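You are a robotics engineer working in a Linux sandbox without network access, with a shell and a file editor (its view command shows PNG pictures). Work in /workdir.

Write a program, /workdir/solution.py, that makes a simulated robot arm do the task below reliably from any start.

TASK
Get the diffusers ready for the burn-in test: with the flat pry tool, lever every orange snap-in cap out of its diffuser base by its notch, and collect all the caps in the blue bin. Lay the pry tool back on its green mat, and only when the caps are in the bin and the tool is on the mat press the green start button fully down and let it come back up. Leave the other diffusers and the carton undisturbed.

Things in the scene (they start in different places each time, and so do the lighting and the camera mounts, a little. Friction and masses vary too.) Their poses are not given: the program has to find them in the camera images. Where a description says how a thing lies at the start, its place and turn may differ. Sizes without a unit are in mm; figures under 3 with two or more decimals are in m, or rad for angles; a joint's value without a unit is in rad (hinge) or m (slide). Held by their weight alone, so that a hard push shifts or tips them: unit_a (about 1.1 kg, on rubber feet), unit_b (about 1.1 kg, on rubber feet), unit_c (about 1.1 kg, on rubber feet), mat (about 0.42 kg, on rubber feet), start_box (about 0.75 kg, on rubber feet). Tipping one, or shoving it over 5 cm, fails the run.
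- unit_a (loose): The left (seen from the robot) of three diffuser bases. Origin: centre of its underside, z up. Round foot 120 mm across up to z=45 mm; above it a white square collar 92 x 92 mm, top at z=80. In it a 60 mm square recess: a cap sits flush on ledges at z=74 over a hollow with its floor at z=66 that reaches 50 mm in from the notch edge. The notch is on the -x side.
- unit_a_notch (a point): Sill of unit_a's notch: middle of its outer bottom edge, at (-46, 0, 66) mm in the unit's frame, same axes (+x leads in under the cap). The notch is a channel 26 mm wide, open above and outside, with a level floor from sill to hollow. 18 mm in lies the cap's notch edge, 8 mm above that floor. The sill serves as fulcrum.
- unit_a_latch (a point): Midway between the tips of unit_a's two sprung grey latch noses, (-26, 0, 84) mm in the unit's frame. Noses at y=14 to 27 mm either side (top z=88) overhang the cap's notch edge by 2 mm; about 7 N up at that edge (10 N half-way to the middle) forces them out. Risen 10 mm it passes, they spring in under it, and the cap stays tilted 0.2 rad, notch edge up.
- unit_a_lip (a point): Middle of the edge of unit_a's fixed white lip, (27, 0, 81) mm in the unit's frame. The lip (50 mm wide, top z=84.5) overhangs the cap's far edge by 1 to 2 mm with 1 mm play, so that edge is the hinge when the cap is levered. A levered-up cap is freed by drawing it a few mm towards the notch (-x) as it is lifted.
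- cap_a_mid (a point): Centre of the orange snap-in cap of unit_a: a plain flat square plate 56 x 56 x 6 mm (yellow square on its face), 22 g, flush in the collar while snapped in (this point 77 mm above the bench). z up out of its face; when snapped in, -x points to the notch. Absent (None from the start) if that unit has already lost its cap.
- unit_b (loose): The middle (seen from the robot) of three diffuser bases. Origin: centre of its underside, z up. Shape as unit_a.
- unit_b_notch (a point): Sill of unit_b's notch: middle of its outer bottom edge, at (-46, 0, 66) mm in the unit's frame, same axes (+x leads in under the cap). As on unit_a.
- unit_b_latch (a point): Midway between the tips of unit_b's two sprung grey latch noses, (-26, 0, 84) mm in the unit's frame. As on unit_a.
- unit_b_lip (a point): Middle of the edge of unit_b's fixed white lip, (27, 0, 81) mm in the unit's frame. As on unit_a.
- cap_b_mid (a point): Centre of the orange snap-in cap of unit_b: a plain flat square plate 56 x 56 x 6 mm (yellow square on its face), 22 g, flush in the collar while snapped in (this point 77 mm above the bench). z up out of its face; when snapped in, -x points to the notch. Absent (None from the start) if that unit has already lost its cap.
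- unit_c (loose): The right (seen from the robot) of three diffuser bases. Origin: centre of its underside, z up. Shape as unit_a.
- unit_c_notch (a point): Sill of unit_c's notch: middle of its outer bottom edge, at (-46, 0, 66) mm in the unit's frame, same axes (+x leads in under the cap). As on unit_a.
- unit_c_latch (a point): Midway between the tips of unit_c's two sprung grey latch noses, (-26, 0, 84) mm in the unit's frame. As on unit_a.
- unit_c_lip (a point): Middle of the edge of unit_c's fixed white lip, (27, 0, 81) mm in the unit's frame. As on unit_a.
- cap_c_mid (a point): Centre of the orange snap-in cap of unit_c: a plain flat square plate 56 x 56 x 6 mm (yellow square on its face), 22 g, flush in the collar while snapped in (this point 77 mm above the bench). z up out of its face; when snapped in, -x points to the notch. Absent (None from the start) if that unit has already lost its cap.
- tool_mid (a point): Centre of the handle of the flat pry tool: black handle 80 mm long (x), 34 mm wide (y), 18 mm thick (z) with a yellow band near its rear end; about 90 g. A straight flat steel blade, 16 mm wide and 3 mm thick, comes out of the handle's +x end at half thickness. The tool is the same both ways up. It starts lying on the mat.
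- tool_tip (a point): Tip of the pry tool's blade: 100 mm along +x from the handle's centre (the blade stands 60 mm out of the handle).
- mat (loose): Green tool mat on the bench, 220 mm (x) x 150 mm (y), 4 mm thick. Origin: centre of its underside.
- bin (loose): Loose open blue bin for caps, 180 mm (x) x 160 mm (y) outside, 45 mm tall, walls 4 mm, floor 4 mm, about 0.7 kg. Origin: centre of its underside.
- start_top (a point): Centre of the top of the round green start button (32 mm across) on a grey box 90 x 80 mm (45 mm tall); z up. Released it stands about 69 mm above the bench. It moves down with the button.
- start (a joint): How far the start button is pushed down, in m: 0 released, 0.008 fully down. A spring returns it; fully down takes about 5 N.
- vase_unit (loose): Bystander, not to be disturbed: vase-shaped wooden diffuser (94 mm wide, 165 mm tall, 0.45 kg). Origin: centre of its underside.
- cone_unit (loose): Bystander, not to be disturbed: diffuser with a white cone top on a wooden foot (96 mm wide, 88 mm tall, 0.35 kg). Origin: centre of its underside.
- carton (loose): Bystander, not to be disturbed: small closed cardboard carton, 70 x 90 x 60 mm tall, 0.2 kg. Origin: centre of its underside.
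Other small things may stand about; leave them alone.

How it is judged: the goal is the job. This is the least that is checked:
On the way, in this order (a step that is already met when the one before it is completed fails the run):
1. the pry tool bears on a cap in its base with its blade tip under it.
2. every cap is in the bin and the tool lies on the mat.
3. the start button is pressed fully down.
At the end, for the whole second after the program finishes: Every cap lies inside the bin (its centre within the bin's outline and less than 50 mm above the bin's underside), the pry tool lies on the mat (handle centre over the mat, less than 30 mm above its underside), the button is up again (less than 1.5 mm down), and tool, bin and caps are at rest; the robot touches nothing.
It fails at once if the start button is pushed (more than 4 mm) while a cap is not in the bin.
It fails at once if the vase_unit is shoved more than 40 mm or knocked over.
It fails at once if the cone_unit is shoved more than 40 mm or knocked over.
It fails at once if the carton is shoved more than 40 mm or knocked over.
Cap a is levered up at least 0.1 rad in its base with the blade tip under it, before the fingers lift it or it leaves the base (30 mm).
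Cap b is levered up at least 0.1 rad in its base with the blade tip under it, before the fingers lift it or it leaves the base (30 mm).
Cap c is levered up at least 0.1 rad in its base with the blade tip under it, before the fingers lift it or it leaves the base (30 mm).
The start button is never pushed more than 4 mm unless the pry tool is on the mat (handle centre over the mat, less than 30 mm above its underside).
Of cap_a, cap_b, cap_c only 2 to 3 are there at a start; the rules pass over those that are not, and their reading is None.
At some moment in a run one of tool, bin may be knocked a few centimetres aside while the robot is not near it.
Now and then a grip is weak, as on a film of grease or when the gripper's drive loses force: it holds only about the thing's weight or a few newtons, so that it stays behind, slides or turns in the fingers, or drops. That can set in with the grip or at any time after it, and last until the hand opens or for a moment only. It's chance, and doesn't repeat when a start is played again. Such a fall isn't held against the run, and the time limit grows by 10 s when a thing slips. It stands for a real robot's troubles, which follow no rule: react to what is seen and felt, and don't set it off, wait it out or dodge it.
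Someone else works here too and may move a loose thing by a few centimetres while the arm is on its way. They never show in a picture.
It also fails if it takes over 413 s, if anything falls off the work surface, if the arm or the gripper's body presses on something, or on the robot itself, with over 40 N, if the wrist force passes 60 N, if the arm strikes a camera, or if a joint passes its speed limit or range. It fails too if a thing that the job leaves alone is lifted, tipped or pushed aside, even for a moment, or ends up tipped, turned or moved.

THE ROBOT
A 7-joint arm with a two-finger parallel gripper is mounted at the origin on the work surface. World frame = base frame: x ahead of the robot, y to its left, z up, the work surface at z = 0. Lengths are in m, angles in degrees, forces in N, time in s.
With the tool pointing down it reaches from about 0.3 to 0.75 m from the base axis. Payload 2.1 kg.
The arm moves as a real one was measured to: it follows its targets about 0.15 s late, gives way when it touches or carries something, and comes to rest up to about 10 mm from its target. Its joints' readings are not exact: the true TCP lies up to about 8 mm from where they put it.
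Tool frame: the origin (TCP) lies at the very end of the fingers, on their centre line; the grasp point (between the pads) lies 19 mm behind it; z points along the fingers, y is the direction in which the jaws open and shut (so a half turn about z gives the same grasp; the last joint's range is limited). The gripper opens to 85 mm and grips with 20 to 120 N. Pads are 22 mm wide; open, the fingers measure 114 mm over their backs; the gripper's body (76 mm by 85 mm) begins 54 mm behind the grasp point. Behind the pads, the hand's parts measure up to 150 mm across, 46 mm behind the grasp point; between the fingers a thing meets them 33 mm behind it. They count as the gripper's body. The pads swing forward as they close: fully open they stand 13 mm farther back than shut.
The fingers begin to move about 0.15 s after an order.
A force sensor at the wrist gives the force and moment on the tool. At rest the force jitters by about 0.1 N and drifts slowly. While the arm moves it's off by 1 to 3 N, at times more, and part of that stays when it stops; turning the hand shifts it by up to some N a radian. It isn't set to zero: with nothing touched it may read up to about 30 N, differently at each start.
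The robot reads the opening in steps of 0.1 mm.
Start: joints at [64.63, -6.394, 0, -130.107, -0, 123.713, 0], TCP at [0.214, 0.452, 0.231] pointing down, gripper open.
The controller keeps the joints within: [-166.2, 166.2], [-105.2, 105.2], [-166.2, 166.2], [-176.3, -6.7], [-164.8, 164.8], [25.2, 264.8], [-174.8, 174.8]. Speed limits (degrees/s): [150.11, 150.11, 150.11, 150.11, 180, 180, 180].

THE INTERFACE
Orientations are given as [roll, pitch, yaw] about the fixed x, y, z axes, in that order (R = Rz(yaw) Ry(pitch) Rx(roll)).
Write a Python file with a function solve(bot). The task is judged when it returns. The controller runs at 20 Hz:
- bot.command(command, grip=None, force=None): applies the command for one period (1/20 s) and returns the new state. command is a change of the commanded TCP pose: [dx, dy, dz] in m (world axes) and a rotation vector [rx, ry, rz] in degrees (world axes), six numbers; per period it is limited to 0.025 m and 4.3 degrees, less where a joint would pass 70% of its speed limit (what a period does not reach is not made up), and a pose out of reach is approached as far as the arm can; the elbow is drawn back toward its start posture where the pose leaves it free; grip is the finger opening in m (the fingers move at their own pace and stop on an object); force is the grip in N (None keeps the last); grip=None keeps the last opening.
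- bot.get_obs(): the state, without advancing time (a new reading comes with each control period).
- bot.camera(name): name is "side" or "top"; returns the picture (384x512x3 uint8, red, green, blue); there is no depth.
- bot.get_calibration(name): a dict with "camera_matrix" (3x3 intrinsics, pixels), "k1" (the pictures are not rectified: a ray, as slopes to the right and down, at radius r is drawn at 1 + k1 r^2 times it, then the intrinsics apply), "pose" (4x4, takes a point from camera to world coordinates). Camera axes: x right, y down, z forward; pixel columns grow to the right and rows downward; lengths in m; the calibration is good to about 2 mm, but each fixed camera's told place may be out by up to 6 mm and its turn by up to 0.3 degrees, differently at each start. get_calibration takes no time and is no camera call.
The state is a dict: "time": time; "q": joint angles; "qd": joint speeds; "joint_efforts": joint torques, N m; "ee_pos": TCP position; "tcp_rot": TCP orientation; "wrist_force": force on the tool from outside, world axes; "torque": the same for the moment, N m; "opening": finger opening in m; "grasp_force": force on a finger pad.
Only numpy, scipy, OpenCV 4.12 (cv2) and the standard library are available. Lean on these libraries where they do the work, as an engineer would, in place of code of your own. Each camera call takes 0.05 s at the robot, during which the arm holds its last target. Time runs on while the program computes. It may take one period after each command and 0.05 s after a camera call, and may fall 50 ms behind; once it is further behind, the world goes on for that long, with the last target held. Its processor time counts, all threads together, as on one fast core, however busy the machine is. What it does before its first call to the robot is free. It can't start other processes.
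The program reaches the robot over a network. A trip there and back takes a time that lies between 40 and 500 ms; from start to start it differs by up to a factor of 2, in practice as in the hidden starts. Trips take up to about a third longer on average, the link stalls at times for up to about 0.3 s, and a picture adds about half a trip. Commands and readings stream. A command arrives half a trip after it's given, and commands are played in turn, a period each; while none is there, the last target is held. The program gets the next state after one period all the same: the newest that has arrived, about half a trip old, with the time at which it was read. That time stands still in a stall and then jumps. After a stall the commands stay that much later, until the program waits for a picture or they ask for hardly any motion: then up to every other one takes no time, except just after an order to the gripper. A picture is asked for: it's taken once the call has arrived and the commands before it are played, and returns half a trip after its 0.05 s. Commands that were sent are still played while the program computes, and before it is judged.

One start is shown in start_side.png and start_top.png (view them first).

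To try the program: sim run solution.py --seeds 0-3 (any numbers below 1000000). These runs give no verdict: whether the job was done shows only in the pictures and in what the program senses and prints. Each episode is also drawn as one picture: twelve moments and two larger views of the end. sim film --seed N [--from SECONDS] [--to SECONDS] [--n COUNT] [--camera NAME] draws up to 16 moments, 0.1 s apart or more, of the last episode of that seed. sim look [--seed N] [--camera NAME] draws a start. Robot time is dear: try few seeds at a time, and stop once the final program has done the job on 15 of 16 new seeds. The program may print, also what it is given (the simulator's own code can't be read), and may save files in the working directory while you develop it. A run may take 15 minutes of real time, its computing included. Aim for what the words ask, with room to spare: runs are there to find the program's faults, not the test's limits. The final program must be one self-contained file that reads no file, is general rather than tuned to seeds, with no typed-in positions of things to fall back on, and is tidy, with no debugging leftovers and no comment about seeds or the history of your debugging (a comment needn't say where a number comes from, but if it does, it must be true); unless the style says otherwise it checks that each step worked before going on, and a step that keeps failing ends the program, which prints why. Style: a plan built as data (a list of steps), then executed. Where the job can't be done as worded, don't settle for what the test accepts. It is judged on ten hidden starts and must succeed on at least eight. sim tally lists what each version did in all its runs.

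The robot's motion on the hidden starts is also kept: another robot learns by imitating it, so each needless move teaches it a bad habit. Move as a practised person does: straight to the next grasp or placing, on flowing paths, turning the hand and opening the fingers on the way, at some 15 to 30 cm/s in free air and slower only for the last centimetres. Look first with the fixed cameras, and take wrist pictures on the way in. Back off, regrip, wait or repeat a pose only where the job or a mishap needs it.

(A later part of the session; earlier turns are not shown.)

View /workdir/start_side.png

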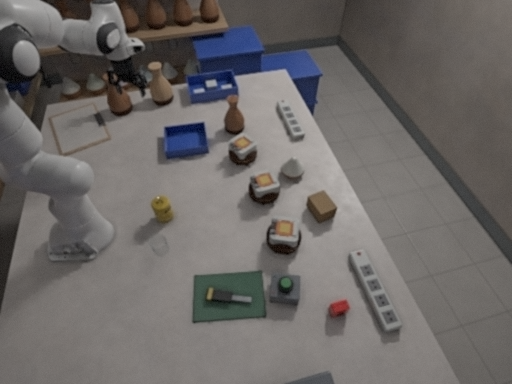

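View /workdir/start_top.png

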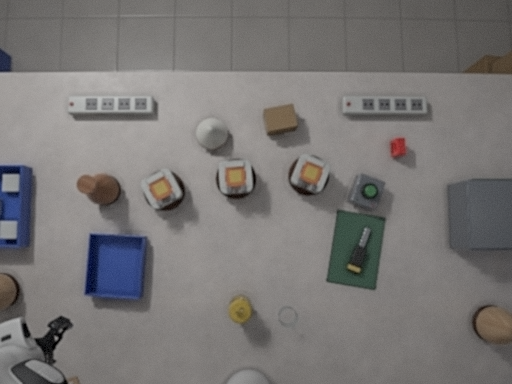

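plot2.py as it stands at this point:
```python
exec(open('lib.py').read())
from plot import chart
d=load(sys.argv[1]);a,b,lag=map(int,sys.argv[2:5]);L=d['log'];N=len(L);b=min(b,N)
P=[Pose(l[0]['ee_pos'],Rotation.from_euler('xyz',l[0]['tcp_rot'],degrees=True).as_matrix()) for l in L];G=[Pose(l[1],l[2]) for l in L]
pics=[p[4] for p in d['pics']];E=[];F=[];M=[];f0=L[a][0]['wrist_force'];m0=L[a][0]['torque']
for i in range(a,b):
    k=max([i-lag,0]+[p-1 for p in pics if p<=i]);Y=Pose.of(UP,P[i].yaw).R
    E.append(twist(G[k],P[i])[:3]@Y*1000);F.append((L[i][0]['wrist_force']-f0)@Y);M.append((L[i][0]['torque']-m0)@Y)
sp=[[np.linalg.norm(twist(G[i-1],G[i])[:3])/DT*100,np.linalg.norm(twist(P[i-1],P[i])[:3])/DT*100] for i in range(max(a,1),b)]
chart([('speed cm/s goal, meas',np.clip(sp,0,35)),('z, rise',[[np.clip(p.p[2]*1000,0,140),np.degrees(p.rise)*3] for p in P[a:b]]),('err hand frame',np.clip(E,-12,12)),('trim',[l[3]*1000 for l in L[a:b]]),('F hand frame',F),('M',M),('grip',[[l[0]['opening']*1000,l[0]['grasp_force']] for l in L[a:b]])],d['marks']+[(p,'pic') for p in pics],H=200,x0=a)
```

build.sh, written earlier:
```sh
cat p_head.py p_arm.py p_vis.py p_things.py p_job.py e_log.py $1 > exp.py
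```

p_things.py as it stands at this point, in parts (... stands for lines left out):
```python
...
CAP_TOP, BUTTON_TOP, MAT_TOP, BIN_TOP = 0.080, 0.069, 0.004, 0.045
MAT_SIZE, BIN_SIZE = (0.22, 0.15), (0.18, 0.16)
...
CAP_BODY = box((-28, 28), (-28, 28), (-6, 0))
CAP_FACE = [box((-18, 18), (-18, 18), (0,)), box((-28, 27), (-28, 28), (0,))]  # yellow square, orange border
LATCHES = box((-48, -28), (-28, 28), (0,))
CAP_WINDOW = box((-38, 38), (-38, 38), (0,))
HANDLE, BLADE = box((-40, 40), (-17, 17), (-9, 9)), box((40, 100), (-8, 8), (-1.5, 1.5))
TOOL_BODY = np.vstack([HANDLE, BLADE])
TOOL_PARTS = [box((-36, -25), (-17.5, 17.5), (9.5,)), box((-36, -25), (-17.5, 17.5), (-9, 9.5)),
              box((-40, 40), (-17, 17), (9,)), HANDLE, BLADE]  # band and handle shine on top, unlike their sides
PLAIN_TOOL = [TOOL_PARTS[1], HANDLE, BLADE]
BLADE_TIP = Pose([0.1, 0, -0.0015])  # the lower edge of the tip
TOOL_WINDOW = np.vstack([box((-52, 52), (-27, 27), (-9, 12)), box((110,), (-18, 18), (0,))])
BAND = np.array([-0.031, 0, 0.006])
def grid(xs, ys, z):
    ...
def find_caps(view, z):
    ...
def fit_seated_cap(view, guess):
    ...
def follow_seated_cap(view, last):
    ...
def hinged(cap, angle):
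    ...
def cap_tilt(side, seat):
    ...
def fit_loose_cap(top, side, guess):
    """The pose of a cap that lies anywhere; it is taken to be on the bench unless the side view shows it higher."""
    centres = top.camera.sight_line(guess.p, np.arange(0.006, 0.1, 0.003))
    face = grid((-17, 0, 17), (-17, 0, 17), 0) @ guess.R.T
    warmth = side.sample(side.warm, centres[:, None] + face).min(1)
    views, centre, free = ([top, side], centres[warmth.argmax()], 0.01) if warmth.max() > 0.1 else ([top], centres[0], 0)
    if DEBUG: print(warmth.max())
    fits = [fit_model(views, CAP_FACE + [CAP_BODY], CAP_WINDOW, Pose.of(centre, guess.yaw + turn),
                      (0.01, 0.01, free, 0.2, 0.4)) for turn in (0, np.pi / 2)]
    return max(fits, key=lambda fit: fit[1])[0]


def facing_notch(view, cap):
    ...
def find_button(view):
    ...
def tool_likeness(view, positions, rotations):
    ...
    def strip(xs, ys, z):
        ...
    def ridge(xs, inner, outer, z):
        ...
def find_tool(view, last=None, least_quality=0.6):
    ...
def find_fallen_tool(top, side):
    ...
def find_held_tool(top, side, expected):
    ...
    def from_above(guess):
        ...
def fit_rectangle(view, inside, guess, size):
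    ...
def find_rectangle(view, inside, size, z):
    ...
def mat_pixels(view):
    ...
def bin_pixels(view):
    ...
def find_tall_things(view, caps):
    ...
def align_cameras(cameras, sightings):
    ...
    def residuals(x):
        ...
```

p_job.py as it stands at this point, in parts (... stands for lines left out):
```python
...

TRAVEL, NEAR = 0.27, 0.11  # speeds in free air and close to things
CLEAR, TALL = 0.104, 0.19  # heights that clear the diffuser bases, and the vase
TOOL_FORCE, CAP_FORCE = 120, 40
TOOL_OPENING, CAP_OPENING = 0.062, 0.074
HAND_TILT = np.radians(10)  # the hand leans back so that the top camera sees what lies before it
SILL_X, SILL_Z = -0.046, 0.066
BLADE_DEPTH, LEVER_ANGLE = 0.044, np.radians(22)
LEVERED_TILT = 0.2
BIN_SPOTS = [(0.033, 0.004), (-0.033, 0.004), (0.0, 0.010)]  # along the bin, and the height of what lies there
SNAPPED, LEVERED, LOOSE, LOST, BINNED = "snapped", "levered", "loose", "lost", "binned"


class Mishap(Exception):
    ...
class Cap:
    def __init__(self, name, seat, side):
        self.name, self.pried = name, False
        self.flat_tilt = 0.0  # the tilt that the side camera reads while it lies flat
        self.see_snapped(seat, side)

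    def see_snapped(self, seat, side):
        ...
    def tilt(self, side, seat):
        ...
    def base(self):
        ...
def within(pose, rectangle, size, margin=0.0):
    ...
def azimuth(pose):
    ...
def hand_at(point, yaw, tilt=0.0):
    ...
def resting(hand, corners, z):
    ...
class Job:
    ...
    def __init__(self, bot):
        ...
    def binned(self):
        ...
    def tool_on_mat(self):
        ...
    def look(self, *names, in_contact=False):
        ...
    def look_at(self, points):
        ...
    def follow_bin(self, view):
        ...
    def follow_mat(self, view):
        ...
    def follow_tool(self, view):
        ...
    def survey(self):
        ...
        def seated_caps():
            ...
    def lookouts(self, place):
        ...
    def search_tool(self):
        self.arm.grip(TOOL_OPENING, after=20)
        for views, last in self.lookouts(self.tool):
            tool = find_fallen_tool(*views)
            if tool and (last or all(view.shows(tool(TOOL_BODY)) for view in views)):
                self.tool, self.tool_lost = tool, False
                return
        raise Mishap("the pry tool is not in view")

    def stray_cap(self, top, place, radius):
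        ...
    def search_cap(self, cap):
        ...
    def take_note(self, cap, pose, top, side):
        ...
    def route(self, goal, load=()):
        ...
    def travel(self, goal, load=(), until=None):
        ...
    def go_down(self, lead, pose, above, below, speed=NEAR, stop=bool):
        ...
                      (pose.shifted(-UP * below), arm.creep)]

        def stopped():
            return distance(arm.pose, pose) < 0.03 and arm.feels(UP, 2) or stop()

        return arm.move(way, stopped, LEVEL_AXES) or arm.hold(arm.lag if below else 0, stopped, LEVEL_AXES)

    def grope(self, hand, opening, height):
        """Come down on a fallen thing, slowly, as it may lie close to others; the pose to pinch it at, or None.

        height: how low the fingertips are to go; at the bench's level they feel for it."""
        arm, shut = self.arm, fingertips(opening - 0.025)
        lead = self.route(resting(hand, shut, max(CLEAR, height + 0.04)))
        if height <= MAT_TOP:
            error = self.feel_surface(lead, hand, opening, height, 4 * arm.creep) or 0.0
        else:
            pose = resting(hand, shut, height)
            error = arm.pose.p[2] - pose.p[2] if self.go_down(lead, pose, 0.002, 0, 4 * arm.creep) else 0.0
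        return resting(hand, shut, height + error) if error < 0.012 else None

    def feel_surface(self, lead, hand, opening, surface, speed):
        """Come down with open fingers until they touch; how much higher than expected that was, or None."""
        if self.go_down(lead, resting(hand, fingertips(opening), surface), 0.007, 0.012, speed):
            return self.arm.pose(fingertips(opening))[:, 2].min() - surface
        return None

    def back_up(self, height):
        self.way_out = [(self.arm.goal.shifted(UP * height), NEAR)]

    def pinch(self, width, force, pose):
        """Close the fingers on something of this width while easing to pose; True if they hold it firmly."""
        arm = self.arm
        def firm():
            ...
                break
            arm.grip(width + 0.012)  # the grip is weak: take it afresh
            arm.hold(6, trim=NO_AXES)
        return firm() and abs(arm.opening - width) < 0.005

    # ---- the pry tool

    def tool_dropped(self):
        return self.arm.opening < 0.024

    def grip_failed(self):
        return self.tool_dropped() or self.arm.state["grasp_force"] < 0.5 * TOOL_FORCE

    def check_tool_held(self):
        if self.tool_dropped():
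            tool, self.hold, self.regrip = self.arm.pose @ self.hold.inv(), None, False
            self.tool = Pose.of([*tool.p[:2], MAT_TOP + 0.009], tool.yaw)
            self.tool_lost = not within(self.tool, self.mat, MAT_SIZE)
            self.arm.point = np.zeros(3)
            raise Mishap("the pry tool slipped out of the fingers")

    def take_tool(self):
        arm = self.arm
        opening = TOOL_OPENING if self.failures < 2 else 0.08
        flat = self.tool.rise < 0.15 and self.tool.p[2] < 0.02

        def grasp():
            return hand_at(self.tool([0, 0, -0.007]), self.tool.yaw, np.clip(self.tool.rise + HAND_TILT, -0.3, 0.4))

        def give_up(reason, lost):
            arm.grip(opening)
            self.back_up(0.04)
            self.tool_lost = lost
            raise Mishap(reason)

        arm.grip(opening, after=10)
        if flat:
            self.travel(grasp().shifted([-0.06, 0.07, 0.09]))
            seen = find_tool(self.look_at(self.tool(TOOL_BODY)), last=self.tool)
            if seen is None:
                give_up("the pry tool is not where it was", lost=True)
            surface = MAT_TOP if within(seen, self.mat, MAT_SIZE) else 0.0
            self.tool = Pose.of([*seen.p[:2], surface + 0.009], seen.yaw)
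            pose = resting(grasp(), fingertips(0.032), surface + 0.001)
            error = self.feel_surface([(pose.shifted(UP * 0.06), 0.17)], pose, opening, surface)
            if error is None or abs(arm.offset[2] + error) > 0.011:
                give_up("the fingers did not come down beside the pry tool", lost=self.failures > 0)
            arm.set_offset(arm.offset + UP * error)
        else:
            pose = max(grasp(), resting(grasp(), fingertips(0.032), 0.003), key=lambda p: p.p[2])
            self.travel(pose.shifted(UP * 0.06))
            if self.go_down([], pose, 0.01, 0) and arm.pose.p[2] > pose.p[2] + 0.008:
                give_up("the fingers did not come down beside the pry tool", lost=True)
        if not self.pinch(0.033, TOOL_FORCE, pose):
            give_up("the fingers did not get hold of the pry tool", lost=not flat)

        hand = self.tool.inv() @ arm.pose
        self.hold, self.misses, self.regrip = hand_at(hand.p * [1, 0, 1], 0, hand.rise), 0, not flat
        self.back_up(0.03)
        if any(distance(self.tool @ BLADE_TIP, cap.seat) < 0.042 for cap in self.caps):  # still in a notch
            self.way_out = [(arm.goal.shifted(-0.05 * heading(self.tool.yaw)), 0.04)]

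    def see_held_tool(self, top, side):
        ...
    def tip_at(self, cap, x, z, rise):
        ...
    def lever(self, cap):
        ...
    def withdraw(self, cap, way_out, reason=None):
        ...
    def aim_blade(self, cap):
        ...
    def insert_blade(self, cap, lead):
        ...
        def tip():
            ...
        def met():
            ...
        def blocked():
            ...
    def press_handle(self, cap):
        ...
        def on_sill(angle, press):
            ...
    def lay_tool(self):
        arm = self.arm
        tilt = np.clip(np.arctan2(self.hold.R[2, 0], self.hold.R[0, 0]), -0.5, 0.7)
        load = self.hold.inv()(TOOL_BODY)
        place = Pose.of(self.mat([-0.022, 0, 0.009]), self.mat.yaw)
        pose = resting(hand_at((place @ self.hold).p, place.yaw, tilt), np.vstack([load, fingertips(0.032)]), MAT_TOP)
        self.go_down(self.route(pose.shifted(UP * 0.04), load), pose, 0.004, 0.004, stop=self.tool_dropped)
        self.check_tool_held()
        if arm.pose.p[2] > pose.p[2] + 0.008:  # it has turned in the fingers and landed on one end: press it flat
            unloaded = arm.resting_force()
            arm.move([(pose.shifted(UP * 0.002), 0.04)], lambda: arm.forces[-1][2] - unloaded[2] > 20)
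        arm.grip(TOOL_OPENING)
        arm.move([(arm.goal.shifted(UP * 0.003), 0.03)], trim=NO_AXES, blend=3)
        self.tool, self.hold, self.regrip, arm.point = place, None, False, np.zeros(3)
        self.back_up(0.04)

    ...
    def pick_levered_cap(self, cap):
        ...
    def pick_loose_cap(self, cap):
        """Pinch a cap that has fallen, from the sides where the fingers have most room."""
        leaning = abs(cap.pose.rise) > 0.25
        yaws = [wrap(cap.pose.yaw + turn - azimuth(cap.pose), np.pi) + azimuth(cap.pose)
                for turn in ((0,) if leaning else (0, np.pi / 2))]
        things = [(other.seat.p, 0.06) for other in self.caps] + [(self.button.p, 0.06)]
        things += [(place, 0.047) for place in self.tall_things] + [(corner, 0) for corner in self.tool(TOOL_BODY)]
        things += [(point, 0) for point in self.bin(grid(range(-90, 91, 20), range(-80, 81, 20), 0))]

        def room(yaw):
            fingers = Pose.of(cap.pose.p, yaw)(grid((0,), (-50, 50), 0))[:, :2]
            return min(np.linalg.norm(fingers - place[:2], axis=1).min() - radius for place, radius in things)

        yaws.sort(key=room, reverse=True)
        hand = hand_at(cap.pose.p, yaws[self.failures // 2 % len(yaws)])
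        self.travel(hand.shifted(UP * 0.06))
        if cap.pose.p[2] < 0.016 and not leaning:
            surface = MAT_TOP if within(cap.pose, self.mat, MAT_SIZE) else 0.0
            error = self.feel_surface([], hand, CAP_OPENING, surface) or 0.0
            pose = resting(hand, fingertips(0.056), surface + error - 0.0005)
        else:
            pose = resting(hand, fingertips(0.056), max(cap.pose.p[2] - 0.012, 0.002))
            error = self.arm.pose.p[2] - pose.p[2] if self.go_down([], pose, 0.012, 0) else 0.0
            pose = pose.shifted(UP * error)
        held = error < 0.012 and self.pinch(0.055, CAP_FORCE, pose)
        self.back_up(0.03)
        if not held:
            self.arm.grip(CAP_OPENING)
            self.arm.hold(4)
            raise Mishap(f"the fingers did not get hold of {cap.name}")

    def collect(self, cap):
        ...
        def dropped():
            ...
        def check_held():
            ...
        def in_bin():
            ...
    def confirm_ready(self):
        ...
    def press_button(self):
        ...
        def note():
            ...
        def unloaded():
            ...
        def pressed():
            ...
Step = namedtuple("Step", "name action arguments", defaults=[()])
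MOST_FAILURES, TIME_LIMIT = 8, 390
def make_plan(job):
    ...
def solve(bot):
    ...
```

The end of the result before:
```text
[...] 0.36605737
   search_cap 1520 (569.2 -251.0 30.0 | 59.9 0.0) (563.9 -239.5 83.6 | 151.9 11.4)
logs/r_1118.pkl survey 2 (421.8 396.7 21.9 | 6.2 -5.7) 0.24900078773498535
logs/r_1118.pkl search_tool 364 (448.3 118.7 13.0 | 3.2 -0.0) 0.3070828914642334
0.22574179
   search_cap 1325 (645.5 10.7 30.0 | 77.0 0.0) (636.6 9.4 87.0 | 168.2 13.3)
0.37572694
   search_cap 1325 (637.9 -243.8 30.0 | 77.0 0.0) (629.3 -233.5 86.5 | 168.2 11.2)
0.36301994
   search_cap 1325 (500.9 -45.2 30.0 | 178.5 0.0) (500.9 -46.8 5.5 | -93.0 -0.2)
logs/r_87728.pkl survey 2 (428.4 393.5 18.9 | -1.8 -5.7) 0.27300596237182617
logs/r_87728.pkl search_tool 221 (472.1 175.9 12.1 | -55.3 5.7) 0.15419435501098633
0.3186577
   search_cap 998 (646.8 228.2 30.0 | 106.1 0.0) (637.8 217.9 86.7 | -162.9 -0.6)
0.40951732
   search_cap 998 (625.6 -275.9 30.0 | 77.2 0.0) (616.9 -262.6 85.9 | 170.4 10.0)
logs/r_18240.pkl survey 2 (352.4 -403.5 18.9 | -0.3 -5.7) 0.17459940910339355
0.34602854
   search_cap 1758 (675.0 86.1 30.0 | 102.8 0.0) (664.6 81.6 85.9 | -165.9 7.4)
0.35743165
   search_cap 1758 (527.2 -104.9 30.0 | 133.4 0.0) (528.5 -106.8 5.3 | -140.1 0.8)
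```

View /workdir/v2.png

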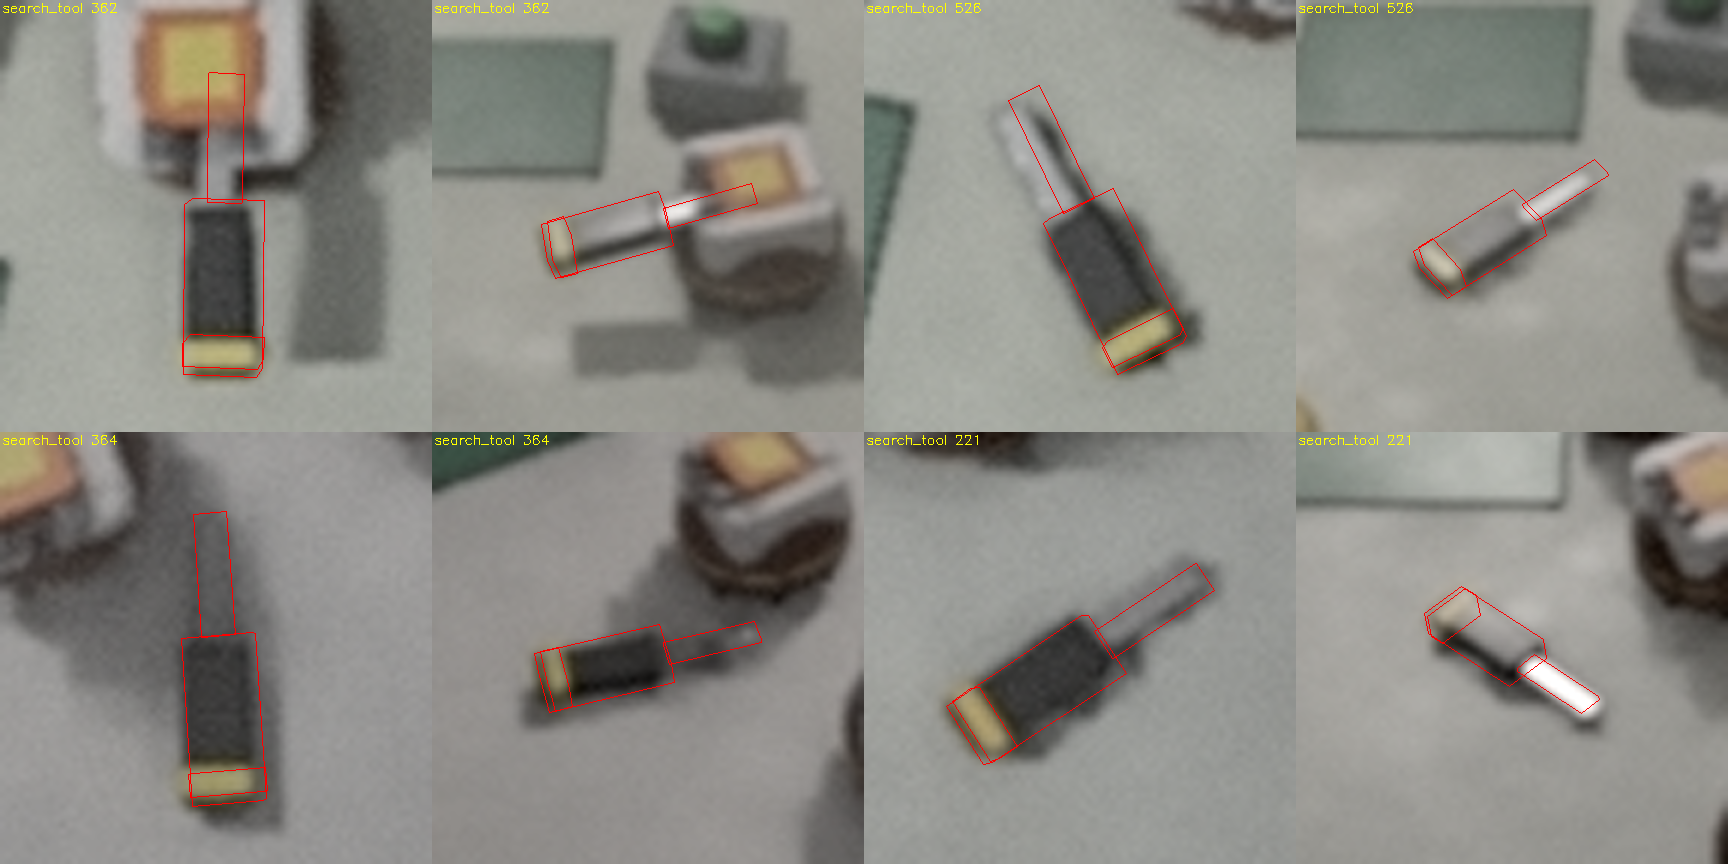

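```bash
cd /workdir && python3 - <<'E'
s=open('p_things.py').read()
s=s.replace("    if DEBUG: print(warmth.max())\n","")
s=s.replace("    views, centre, free = ([top, side], centres[warmth.argmax()], 0.01) if warmth.max() > 0.1 else ([top], centres[0], 0)\n",
"    shows = warmth.max() > 0.12\n    views, centre, free = ([top, side], centres[warmth.argmax()], 0.01) if shows else ([top], centres[0], 0)\n")
open('p_things.py','w').write(s)
s=open('p_job.py').read()
a=s.index("    def grope(");b=s.index("    def feel_surface(")
s=s[:a]+s[b:]
s=s.replace('''    def back_up(self''','''    def grope(self, hand, opening, width, height):
        """Come down on a fallen thing, slowly, as it may lie close to others; the pose to pinch it at, or None.

        height: how low the fingertips are to go; at the level of the bench or the mat they feel for it."""
        arm, tips = self.arm, fingertips(width)
        lead = self.route(resting(hand, tips, max(CLEAR, height + 0.04)))
        if height <= MAT_TOP:
            error = self.feel_surface(lead, hand, opening, height, 4 * arm.creep) or 0.0
        else:
            pose = resting(hand, tips, height)
            error = arm.pose.p[2] - pose.p[2] if self.go_down(lead, pose, 0.002, 0, 4 * arm.creep) else 0.0
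        return resting(hand, tips, height + error) if error < 0.012 else None

    def surface_under(self, pose):
        return MAT_TOP if within(pose, self.mat, MAT_SIZE) else 0.0

    def back_up(self''')
s=s.replace('''                self.tool, self.tool_lost = tool, False
''','''                flat = tool.rise < 0.15 and tool.p[2] < 0.027
                self.tool, self.tool_lost = self.laid_flat(tool) if flat else tool, False
''')
s=s.replace('''    def tool_dropped(self):''','''    def laid_flat(self, tool):
        return Pose.of([*tool.p[:2], self.surface_under(tool) + 0.009], tool.yaw)

    def tool_dropped(self):''')
s=s.replace('''            tool, self.hold, self.regrip = self.arm.pose @ self.hold.inv(), None, False
            self.tool = Pose.of([*tool.p[:2], MAT_TOP + 0.009], tool.yaw)
''','''            self.tool, self.hold, self.regrip = self.laid_flat(self.arm.pose @ self.hold.inv()), None, False
''')
s=s.replace("flat = self.tool.rise < 0.15 and self.tool.p[2] < 0.02\n","flat = self.tool.p[2] < 0.016\n")
a=s.index("        if flat:\n            self.travel(grasp()");b=s.index("        hand = self.tool.inv() @ arm.pose")
s=s[:a]+'''        if flat and within(self.tool, self.mat, MAT_SIZE):
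            self.travel(grasp().shifted([-0.06, 0.07, 0.09]))
            seen = find_tool(self.look_at(self.tool(TOOL_BODY)), last=self.tool)
            if seen is None:
                give_up("the pry tool is not where it was", lost=True)
            self.tool, surface = self.laid_flat(seen), self.surface_under(seen)
            pose = resting(grasp(), fingertips(0.032), surface + 0.001)
            error = self.feel_surface([(pose.shifted(UP * 0.06), 0.17)], pose, opening, surface, NEAR)
            if error is None or abs(arm.offset[2] + error) > 0.011:
                give_up("the fingers did not come down beside the pry tool", lost=self.failures > 0)
            arm.set_offset(arm.offset + UP * error)
        else:
            pose = self.grope(grasp(), opening, 0.032, max(self.tool.p[2] - 0.013, 0))
            if pose is None:
                give_up("the fingers did not come down beside the pry tool", lost=True)
        if not self.pinch(0.033, TOOL_FORCE, pose):
            give_up("the fingers did not get hold of the pry tool", lost=not self.tool_on_mat() or self.failures > 0)

'''+s[b:]
a=s.index("        hand = hand_at(cap.pose.p, yaws[self.failures");b=s.index("        self.back_up(0.03)\n        if not held")
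s=s[:a]+'''        hand = hand_at(cap.pose.p, yaws[cap.gropes % len(yaws)])
        on_bench = cap.pose.p[2] < 0.018 or cap.gropes % 4 >= 2  # after two failures, doubt the height that was seen
        cap.gropes += 1
        pose = self.grope(hand, CAP_OPENING, 0.056, self.surface_under(hand) if on_bench else cap.pose.p[2] - 0.013)
        held = pose and self.pinch(0.055, CAP_FORCE, pose)
'''+s[b:]
s=s.replace("self.name, self.pried = name, False","self.name, self.pried, self.gropes = name, False, 0")
open('p_job.py','w').write(s)
E
sh build.sh hook.py; sim run exp.py --seeds 33 2>&1 | grep -v "side 0"
```

```text
seed 33: ran (170.07 s, 2.23 s of it while the program computed)
  peaks (forces smoothed over 0.04 s; joint_speed as a share of its limit): {'wrist_N': 19.95, 'joint_speed': 0.47}; upsets: ['bin was moved 18 mm at 67.7 s', 'tool knocked at 80.1 s']
  printed:
    -- 0.0 survey 0
    lag 12 ['(563.4 211.2 80.0 | 4.2 0.0)', '(660.0 -15.9 80.0 | -8.7 0.0)', '(566.4 -239.4 80.0 | -28.4 0.0)'] tool (368.4 414.1 14.0 | -23.7 0.0) btn (569.1 390.4 69.0 | 0.0 0.0) mat (378.8 410.8 4.0 | -12.1 0.0) bin (419.7 -383.6 45.0 | -15.1 0.0) [[0.78, 0.11], [0.59, -0.4], [0.25, 0.03]]
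    -- 1.1 take_tool 2
      hold (-0.6 0.0 -8.2 | 0.0 9.8) off [0.     0.     4.7042]
    -- 8.2 lever 122
    held top 0.93 (-2.1 -0.4 0.4 | 0.0 -0.0)
      hold (1.5 0.0 -8.6 | 0.0 9.8) off [-0.0241  0.3697  4.7042]
      tip [-38.5083   1.1809  66.1346]
       FORCED [0.02, 40] 247 (463.1 203.6 58.5 | 4.3 9.0)
    16.3 s: could not lever cap 1: the grip on the pry tool went weak
    -- 16.3 lever 258
    19.2 s: could not lever cap 1: the pry tool slipped out of the fingers
    -- 19.2 search_tool 293
      tool (457.6 202.1 44.6 | 0.0 -17.2)
    -- 22.4 take_tool 330
      hold (1.9 0.0 -10.8 | 0.0 10.0) off [-0.0241  0.3697  4.7042]
    -- 27.6 lay_tool 429
    -- 32.6 take_tool 530
      hold (1.8 0.0 -7.8 | 0.0 9.9) off [-0.0241  0.3697  4.6042]
    -- 39.2 lever 648
    held top 0.93 (-3.2 0.1 0.6 | -0.0 -0.0)
      hold (5.0 0.0 -8.4 | 0.0 9.9) off [-0.019   0.296   4.6042]
      tilt 0.009550537521247203 flat 0.038133644204731136
      tip [-38.3665   1.3301  65.8375]
      tilt 0.36720096312186923 flat 0.04768418172597834
    -- 49.4 lever 813
    held top 0.97 (-0.2 -1.7 0.0 | -0.0 -0.0)
      hold (5.1 0.0 -8.6 | 0.0 9.9) off [0.2545 2.0911 4.6042]
      tip [-37.6831   1.9764  66.4892]
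      tilt 0.20319771436926717 flat 0.029652402213743663
    -- 60.0 lever 987
    held top 0.94 (-1.2 0.6 0.1 | 0.0 0.0)
      hold (6.4 0.0 -8.1 | 0.0 9.9) off [-0.0296  1.5451  4.6042]
      tip [-38.1934   0.7043  65.7147]
      tilt 0.14737176006115515 flat -0.031238556241554888
      tilt 0.2147787968626098 flat -0.031238556241554888
    -- 72.2 lay_tool 1178
    -- 78.0 collect 1295
       FORCED (0.012, 6) 1395 (536.3 179.5 105.1 | 5.0 0.5)
    84.7 s: could not put cap 1 in the bin: cap 1 slipped out of the fingers
    -- 84.7 search_cap 1416
      cap loose (536.8 82.7 4.6 | 147.5 0.8)
    -- 88.2 collect 1461
    -- 100.8 collect 1698
       FORCED (0.012, 6) 1698 (473.9 -385.7 3.9 | -15.1 -0.0)
    105.9 s: could not put cap 2 in the bin: the fingers did not come down beside cap 2
    -- 105.9 search_cap 1786
      tilt -0.03813801554311049 flat 0.029652402213743663
      cap snapped (660.7 -16.4 80.0 | -8.9 0.0)
    -- 109.8 take_tool 1838
      hold (1.0 0.0 -7.6 | 0.0 10.1) off [-0.019   0.296   4.1372]
    -- 116.7 lever 1958
    held top 0.97 (-4.5 -0.1 0.5 | 0.0 0.0)
      hold (5.5 0.0 -8.1 | 0.0 10.1) off [0.2709 2.1898 4.1372]
      tilt 0.016221530490338597 flat -0.008485613329366827
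      tip [-37.7021   1.8614  66.5962]
      tilt 0.20102660289107196 flat 0.007735917160971772
    -- 127.7 lay_tool 2139
    -- 133.1 collect 2246
    -- 143.8 collect 2434
    149.9 s: could not put cap 3 in the bin: cap 3 slipped out of the fingers
    -- 149.9 collect 2541
    -- 158.0 press_button 2675
    button 0.06259127903456828 0.008615463044027466 0.007550657636856903 18.3846213343559
    Done after 168.2 s.
    logs/r_8272.pkl
seed 33 drawn, picture: /workdir/pics/film_19_33.png
1 run
```

```bash
cd /workdir && cat > t29.py <<'E'
exec(open('rep.py').read())
T=[]
V=views(load('logs/r_8272.pkl'));top,side=V[:2]
caps=[Cap('',fit_seated_cap(top,facing_notch(top,c))[0],side) for c in find_caps(top,CAP_TOP)]
H={'lever 813':(5,-8.6),'lever 987':(5.1,-8.1),'lever 1178':(6.4,-8.4),'lever 1162':(6.4,-8.4),'lever 1163':(6.4,-8.4),'lever 2139':(5.5,-7.5)}
for k,v in enumerate(V[:-1]):
    if v.tag.startswith('lever') and v.name=='side':
        x,z=H.get(v.tag,(5.5,-8.3));hold=hand_at([x/1000,0,z/1000],0,np.radians(9.9));e=v.arm.pose@hold.inv()
        cap=min(caps,key=lambda c:distance(c.seat,e@BLADE_TIP))
        m=Match([v],TOOL_PARTS[2:],e(box((10,58),(-24,24),(-12,14))),True);p=m.refine(e,(.004,0,.004,0,0))
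        print(v.tag,fmt(cap.base.inv()@e@BLADE_TIP),'sill in blade frame',((e@BLADE_TIP).inv()(cap.base([SILL_X,0,SILL_Z]))*1000).round(1),'fit',fmt(e.inv()@p),np.round(v.arm.state['q']))
        if e.rise>.3:
            T.append(draw(v,e,[],at=(.07,0,0),h=24,k=9));T.append(draw(v,e,PLAIN_TOOL,at=(.07,0,0),h=24,k=9))
sheet(T)
E
python3 t29.py;  python3 plot2.py logs/r_8272.pkl 2420 2700 12
```

View /workdir/v2.png

View /workdir/v.png

```text
lever 163 (-67.5 1.6 134.9 | -0.4 9.7) sill in blade frame [  9.6  -1.2 -71.5] fit (4.0 -0.0 0.6 | -0.0 0.0) [  40.   -9.  -16. -159.  -40.  166.   57.]
lever 293 (-65.6 3.3 137.8 | 0.8 9.7) sill in blade frame [  7.1  -3.3 -74.1] fit (1.8 -0.0 8.5 | -0.0 0.0) [  29.   -9.   -4. -159.  -33.  167.   51.]
lever 689 (-77.5 1.7 135.7 | -0.2 9.7) sill in blade frame [ 19.3  -1.4 -74. ] fit (1.4 -0.0 2.1 | -0.0 -0.0) [  39.  -11.  -15. -161.  -40.  165.   58.]
lever 813 (-3.9 0.8 79.6 | -0.5 22.0) sill in blade frame [-44.1  -1.1   3.2] fit (1.3 0.0 1.3 | 0.0 0.0) [  80.   27.  -53. -155.  -15.  201.   48.]
lever 867 (-66.2 0.6 131.8 | -0.4 6.3) sill in blade frame [ 12.9  -0.6 -67.6] fit (-0.8 -0.0 -0.5 | 0.0 -0.0) [  30.   -2.  -30. -150.  -13.  164.   21.]
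lever 987 (-5.5 -2.5 79.1 | -0.6 21.8) sill in blade frame [-42.5   2.1   2.8] fit (-1.4 0.0 4.7 | 0.0 -0.0) [  22.   23.  -20. -147.   -1.  200.   16.]
lever 1039 (-60.6 1.8 121.4 | 1.0 2.6) sill in blade frame [ 12.   -1.6 -56. ] fit (-1.4 0.0 -3.2 | -0.0 -0.0) [  -4.   -7.  -18. -155.  -12.  161.   16.]
lever 1162 (-5.3 -1.1 78.5 | -0.5 21.8) sill in blade frame [-42.4   0.8   3.5] fit (-4.8 0.0 0.5 | -0.0 -0.0) [  -1.   19.  -19. -155.   -1.  205.   13.]
lever 1178 (-7.4 -0.6 80.4 | -0.4 26.2) sill in blade frame [-41.    0.3   4.1] fit (-6.7 -0.0 -1.7 | 0.0 -0.0) [  -2.   23.  -16. -156.    3.  214.   11.]
lever 2019 (-69.7 -1.9 132.5 | -0.7 6.5) sill in blade frame [ 16.    2.  -68.7] fit (-0.9 -0.0 -0.2 | 0.0 -0.0) [  25.   -2.  -25. -151.  -14.  165.   23.]
lever 2139 (-5.2 -2.6 79.5 | -0.8 22.0) sill in blade frame [-42.9   2.    2.8] fit (-1.6 0.0 4.4 | -0.0 -0.0) [  22.   23.  -20. -147.   -1.  200.   16.]
```

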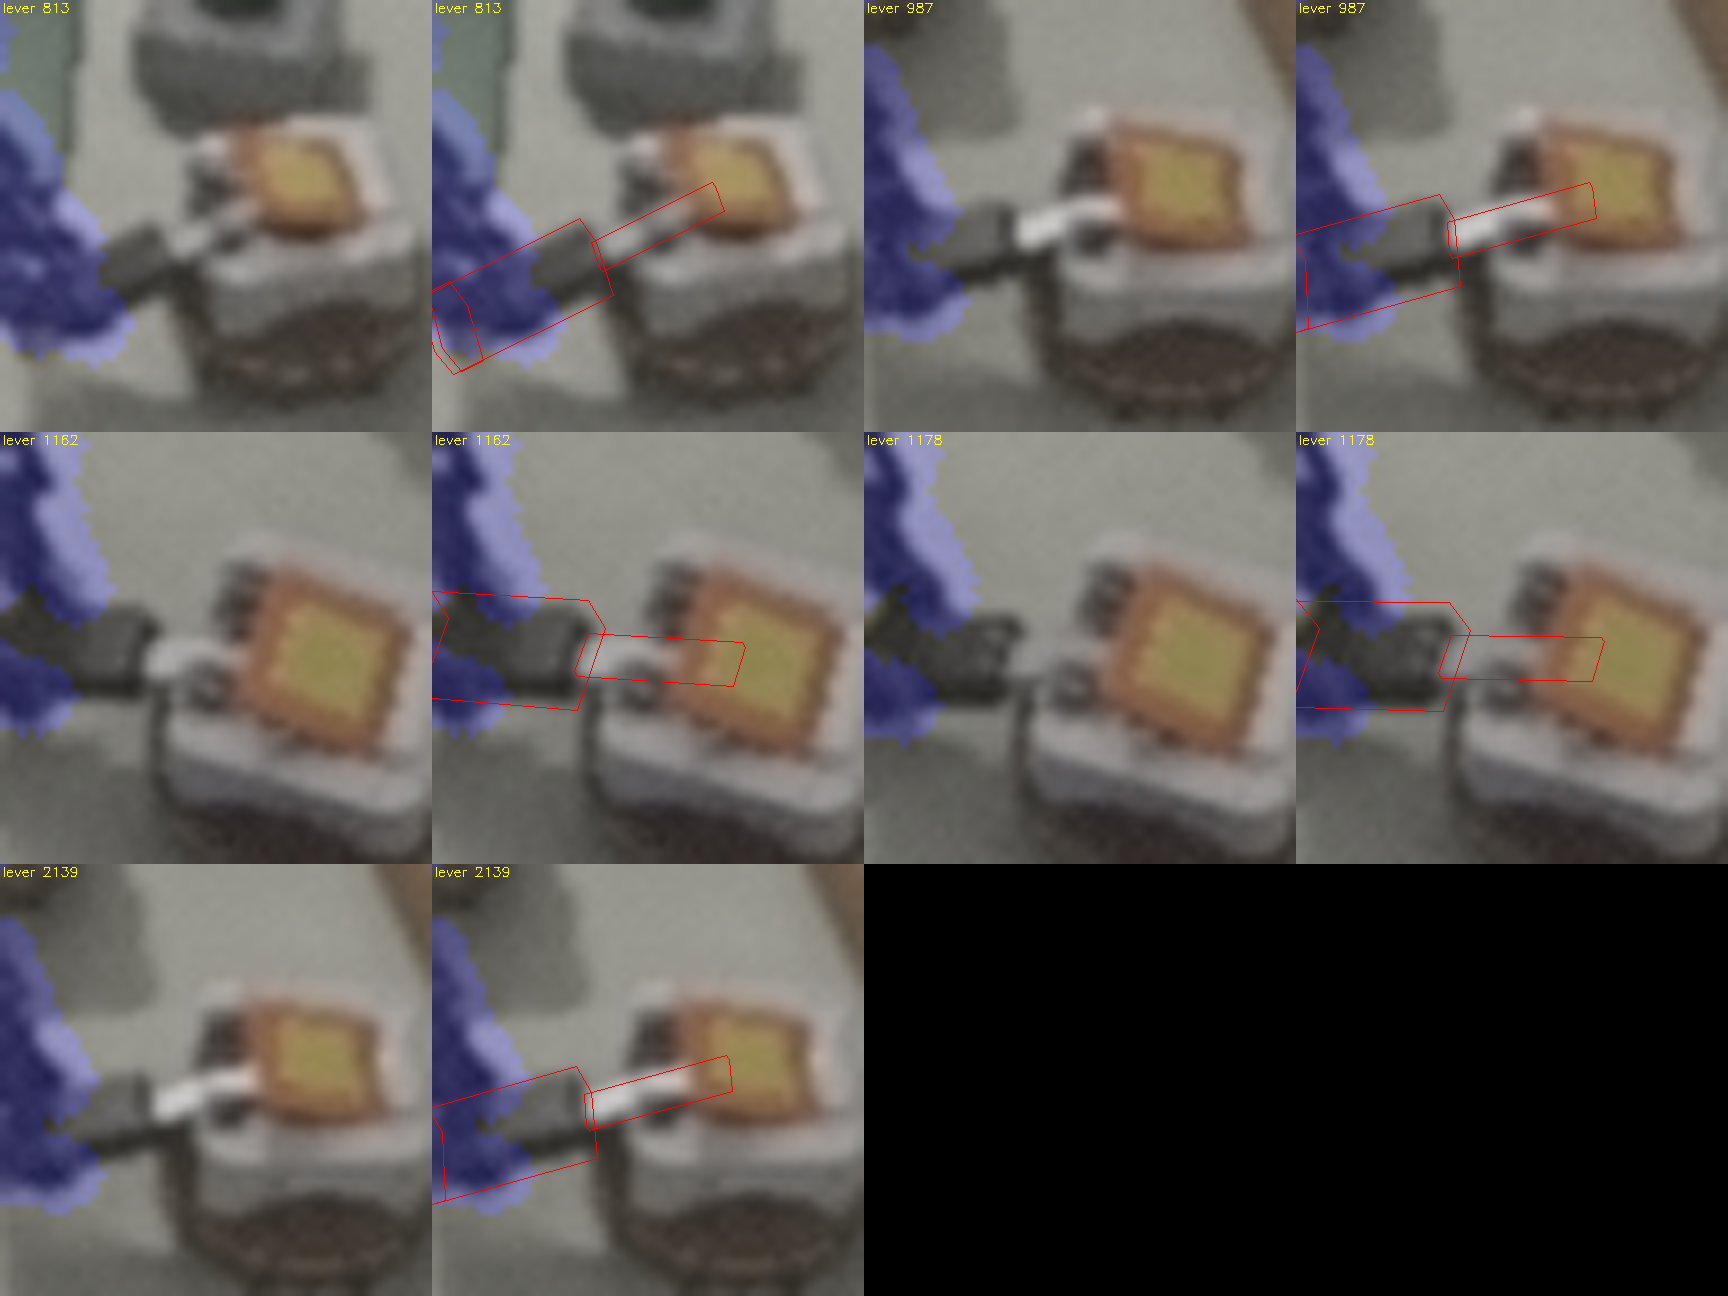

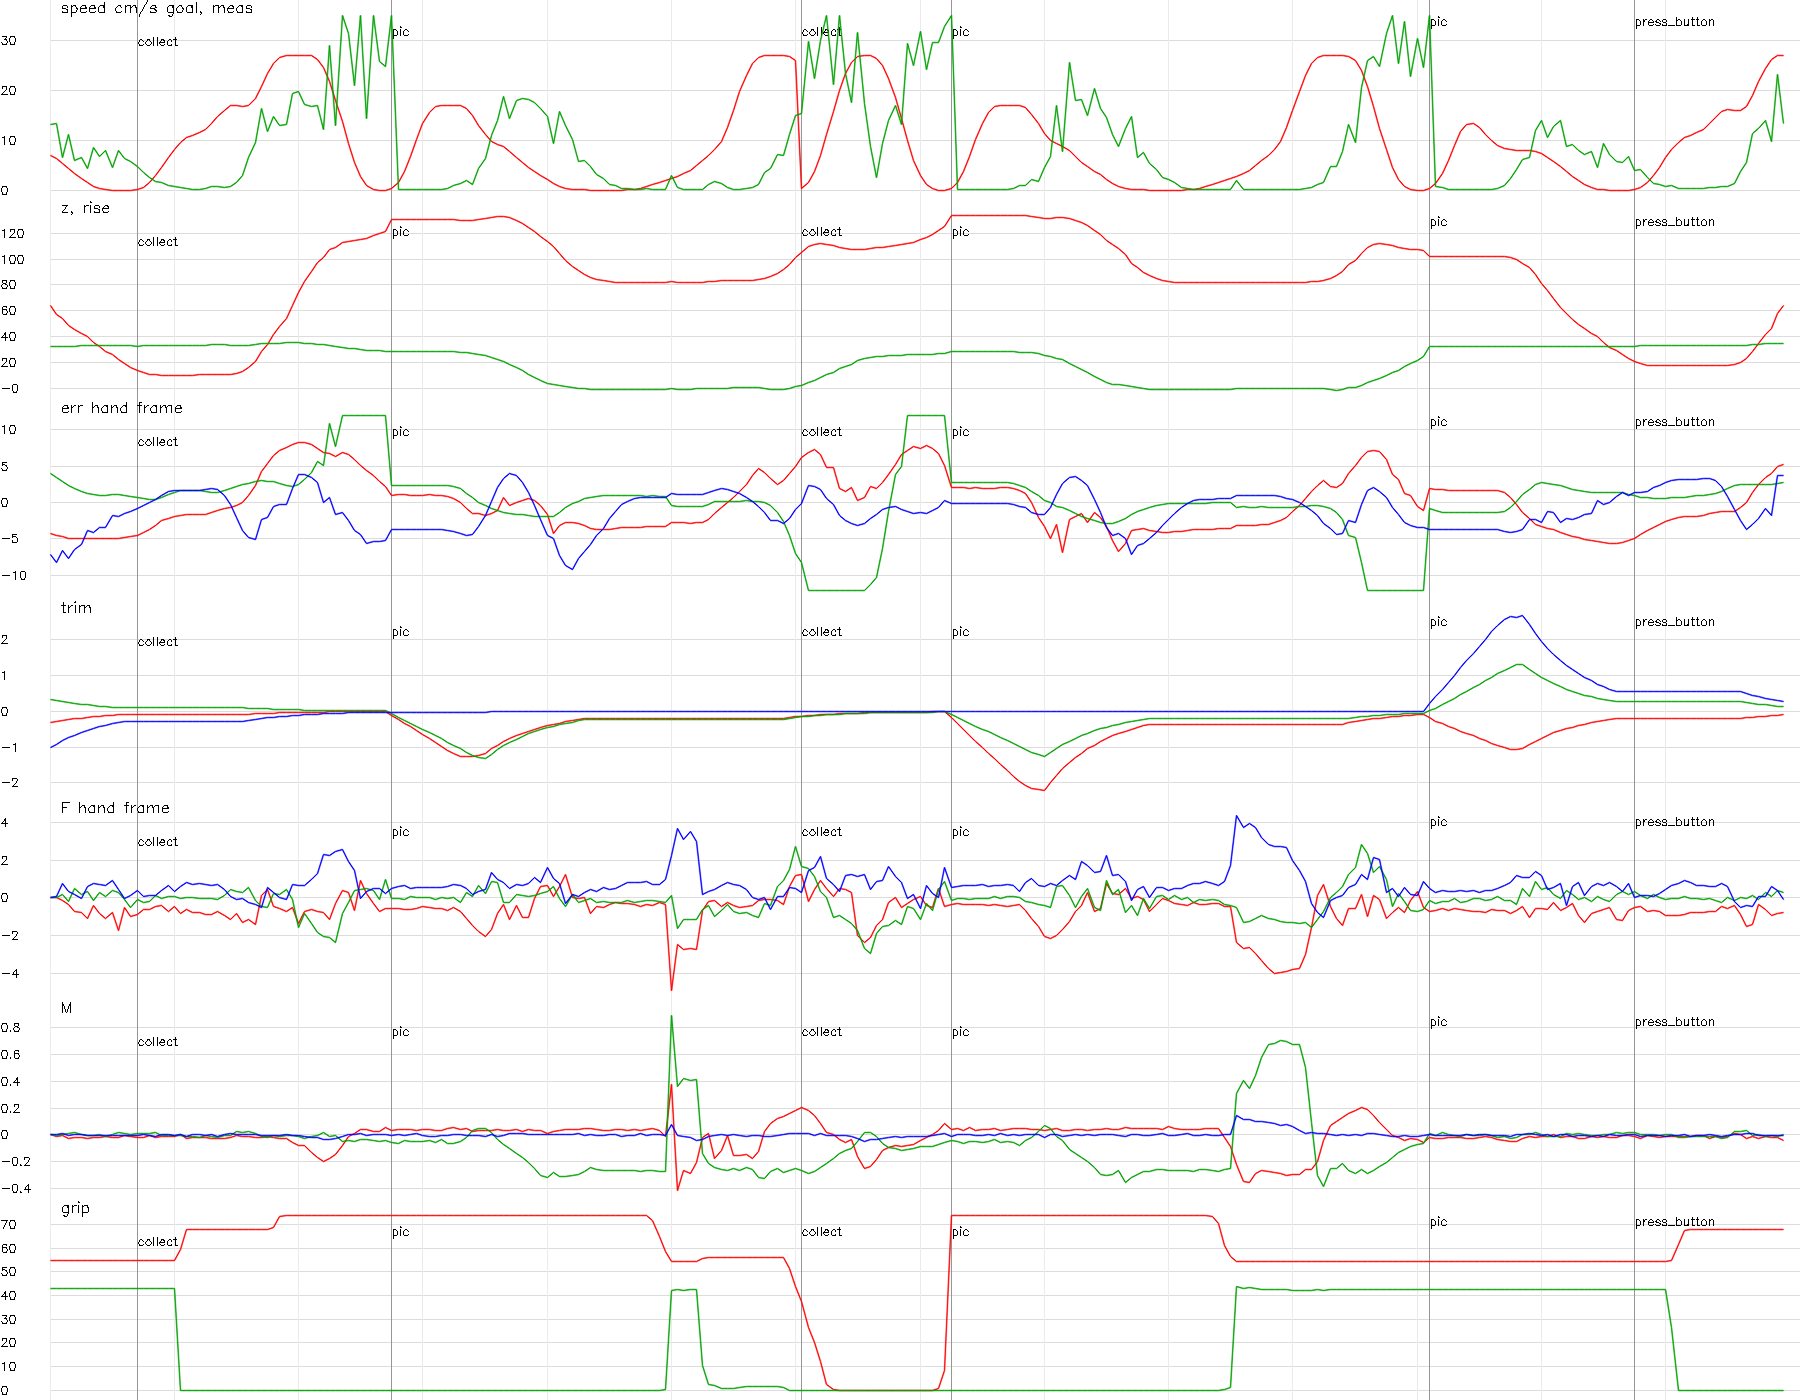

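```bash
cd /workdir && sed -i 's/= 0.044, np.radians(22)/= 0.046, np.radians(22)/; s/self.mat(\[-0.022, 0, 0.009\])/self.mat([-0.012, 0, 0.009])/' p_job.py; cat t21.py
```

```text
exec(open('t12.py').read().split('for k in')[0])
T=[];R=[]
for k in range(2,106):
    s=Job(Bot(k));t=time.time()
    try: s.survey()
    except Mishap as e: print(k,e);continue
    cam=s.cameras['top'];im=Bot(k).camera('top');v=Picture(im,cam,cam.past(s.arm))
    n=len([b for b in v.blobs(v.yellow>.2,.08,40) if .5<np.hypot(*b.pose.p[:2])<.8 and abs(b.pose.p[1])<.4 and b.length<.06])
    rel=[np.degrees(c.seat.yaw-azimuth(c.seat)) for c in s.caps];R+=[(np.hypot(*c.seat.p[:2]),r) for c,r in zip(s.caps,rel)]
    q=[fit_seated_cap(v,c.seat)[1] for c in s.caps]
    if n!=len(s.caps) or max(np.abs(rel))>25 or min(q)<.86 or not within(s.tool,s.mat,MAT_SIZE,.03) or abs(s.tool.yaw)>.55 or abs(s.bin.yaw)>.6: print('check',k,n,len(s.caps),rel,q,fmt(s.tool),fmt(s.mat),fmt(s.bin))
    def dr(P,col): cv2.polylines(im,[cv2.convexHull(cam.project(P).round().astype(np.int32))],True,col)
    for c in s.caps: dr(c.seat(LATCHES),(255,0,0))
    dr(s.tool(HANDLE),(255,0,0));dr(s.tool(BLADE),(255,0,0));dr(s.mat(box((-110,110),(-75,75),(0,))),(255,255,0));dr(s.bin(box((-90,90),(-80,80),(0,))),(255,255,0));dr(s.button(CAP_FACE[0]),(255,0,255))
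    for p in s.tall_things: cv2.circle(im,cam.project(np.r_[p,.04]).astype(int),3,(0,255,255),-1)
    T.append(im[125:325,60:450])
R=np.array(R);print(R.min(0),R.max(0))
T=T[24:64];cv2.imwrite('v2.png',np.vstack([np.hstack(T[k:k+5]) for k in range(0,40,5)])[...,::-1])
```

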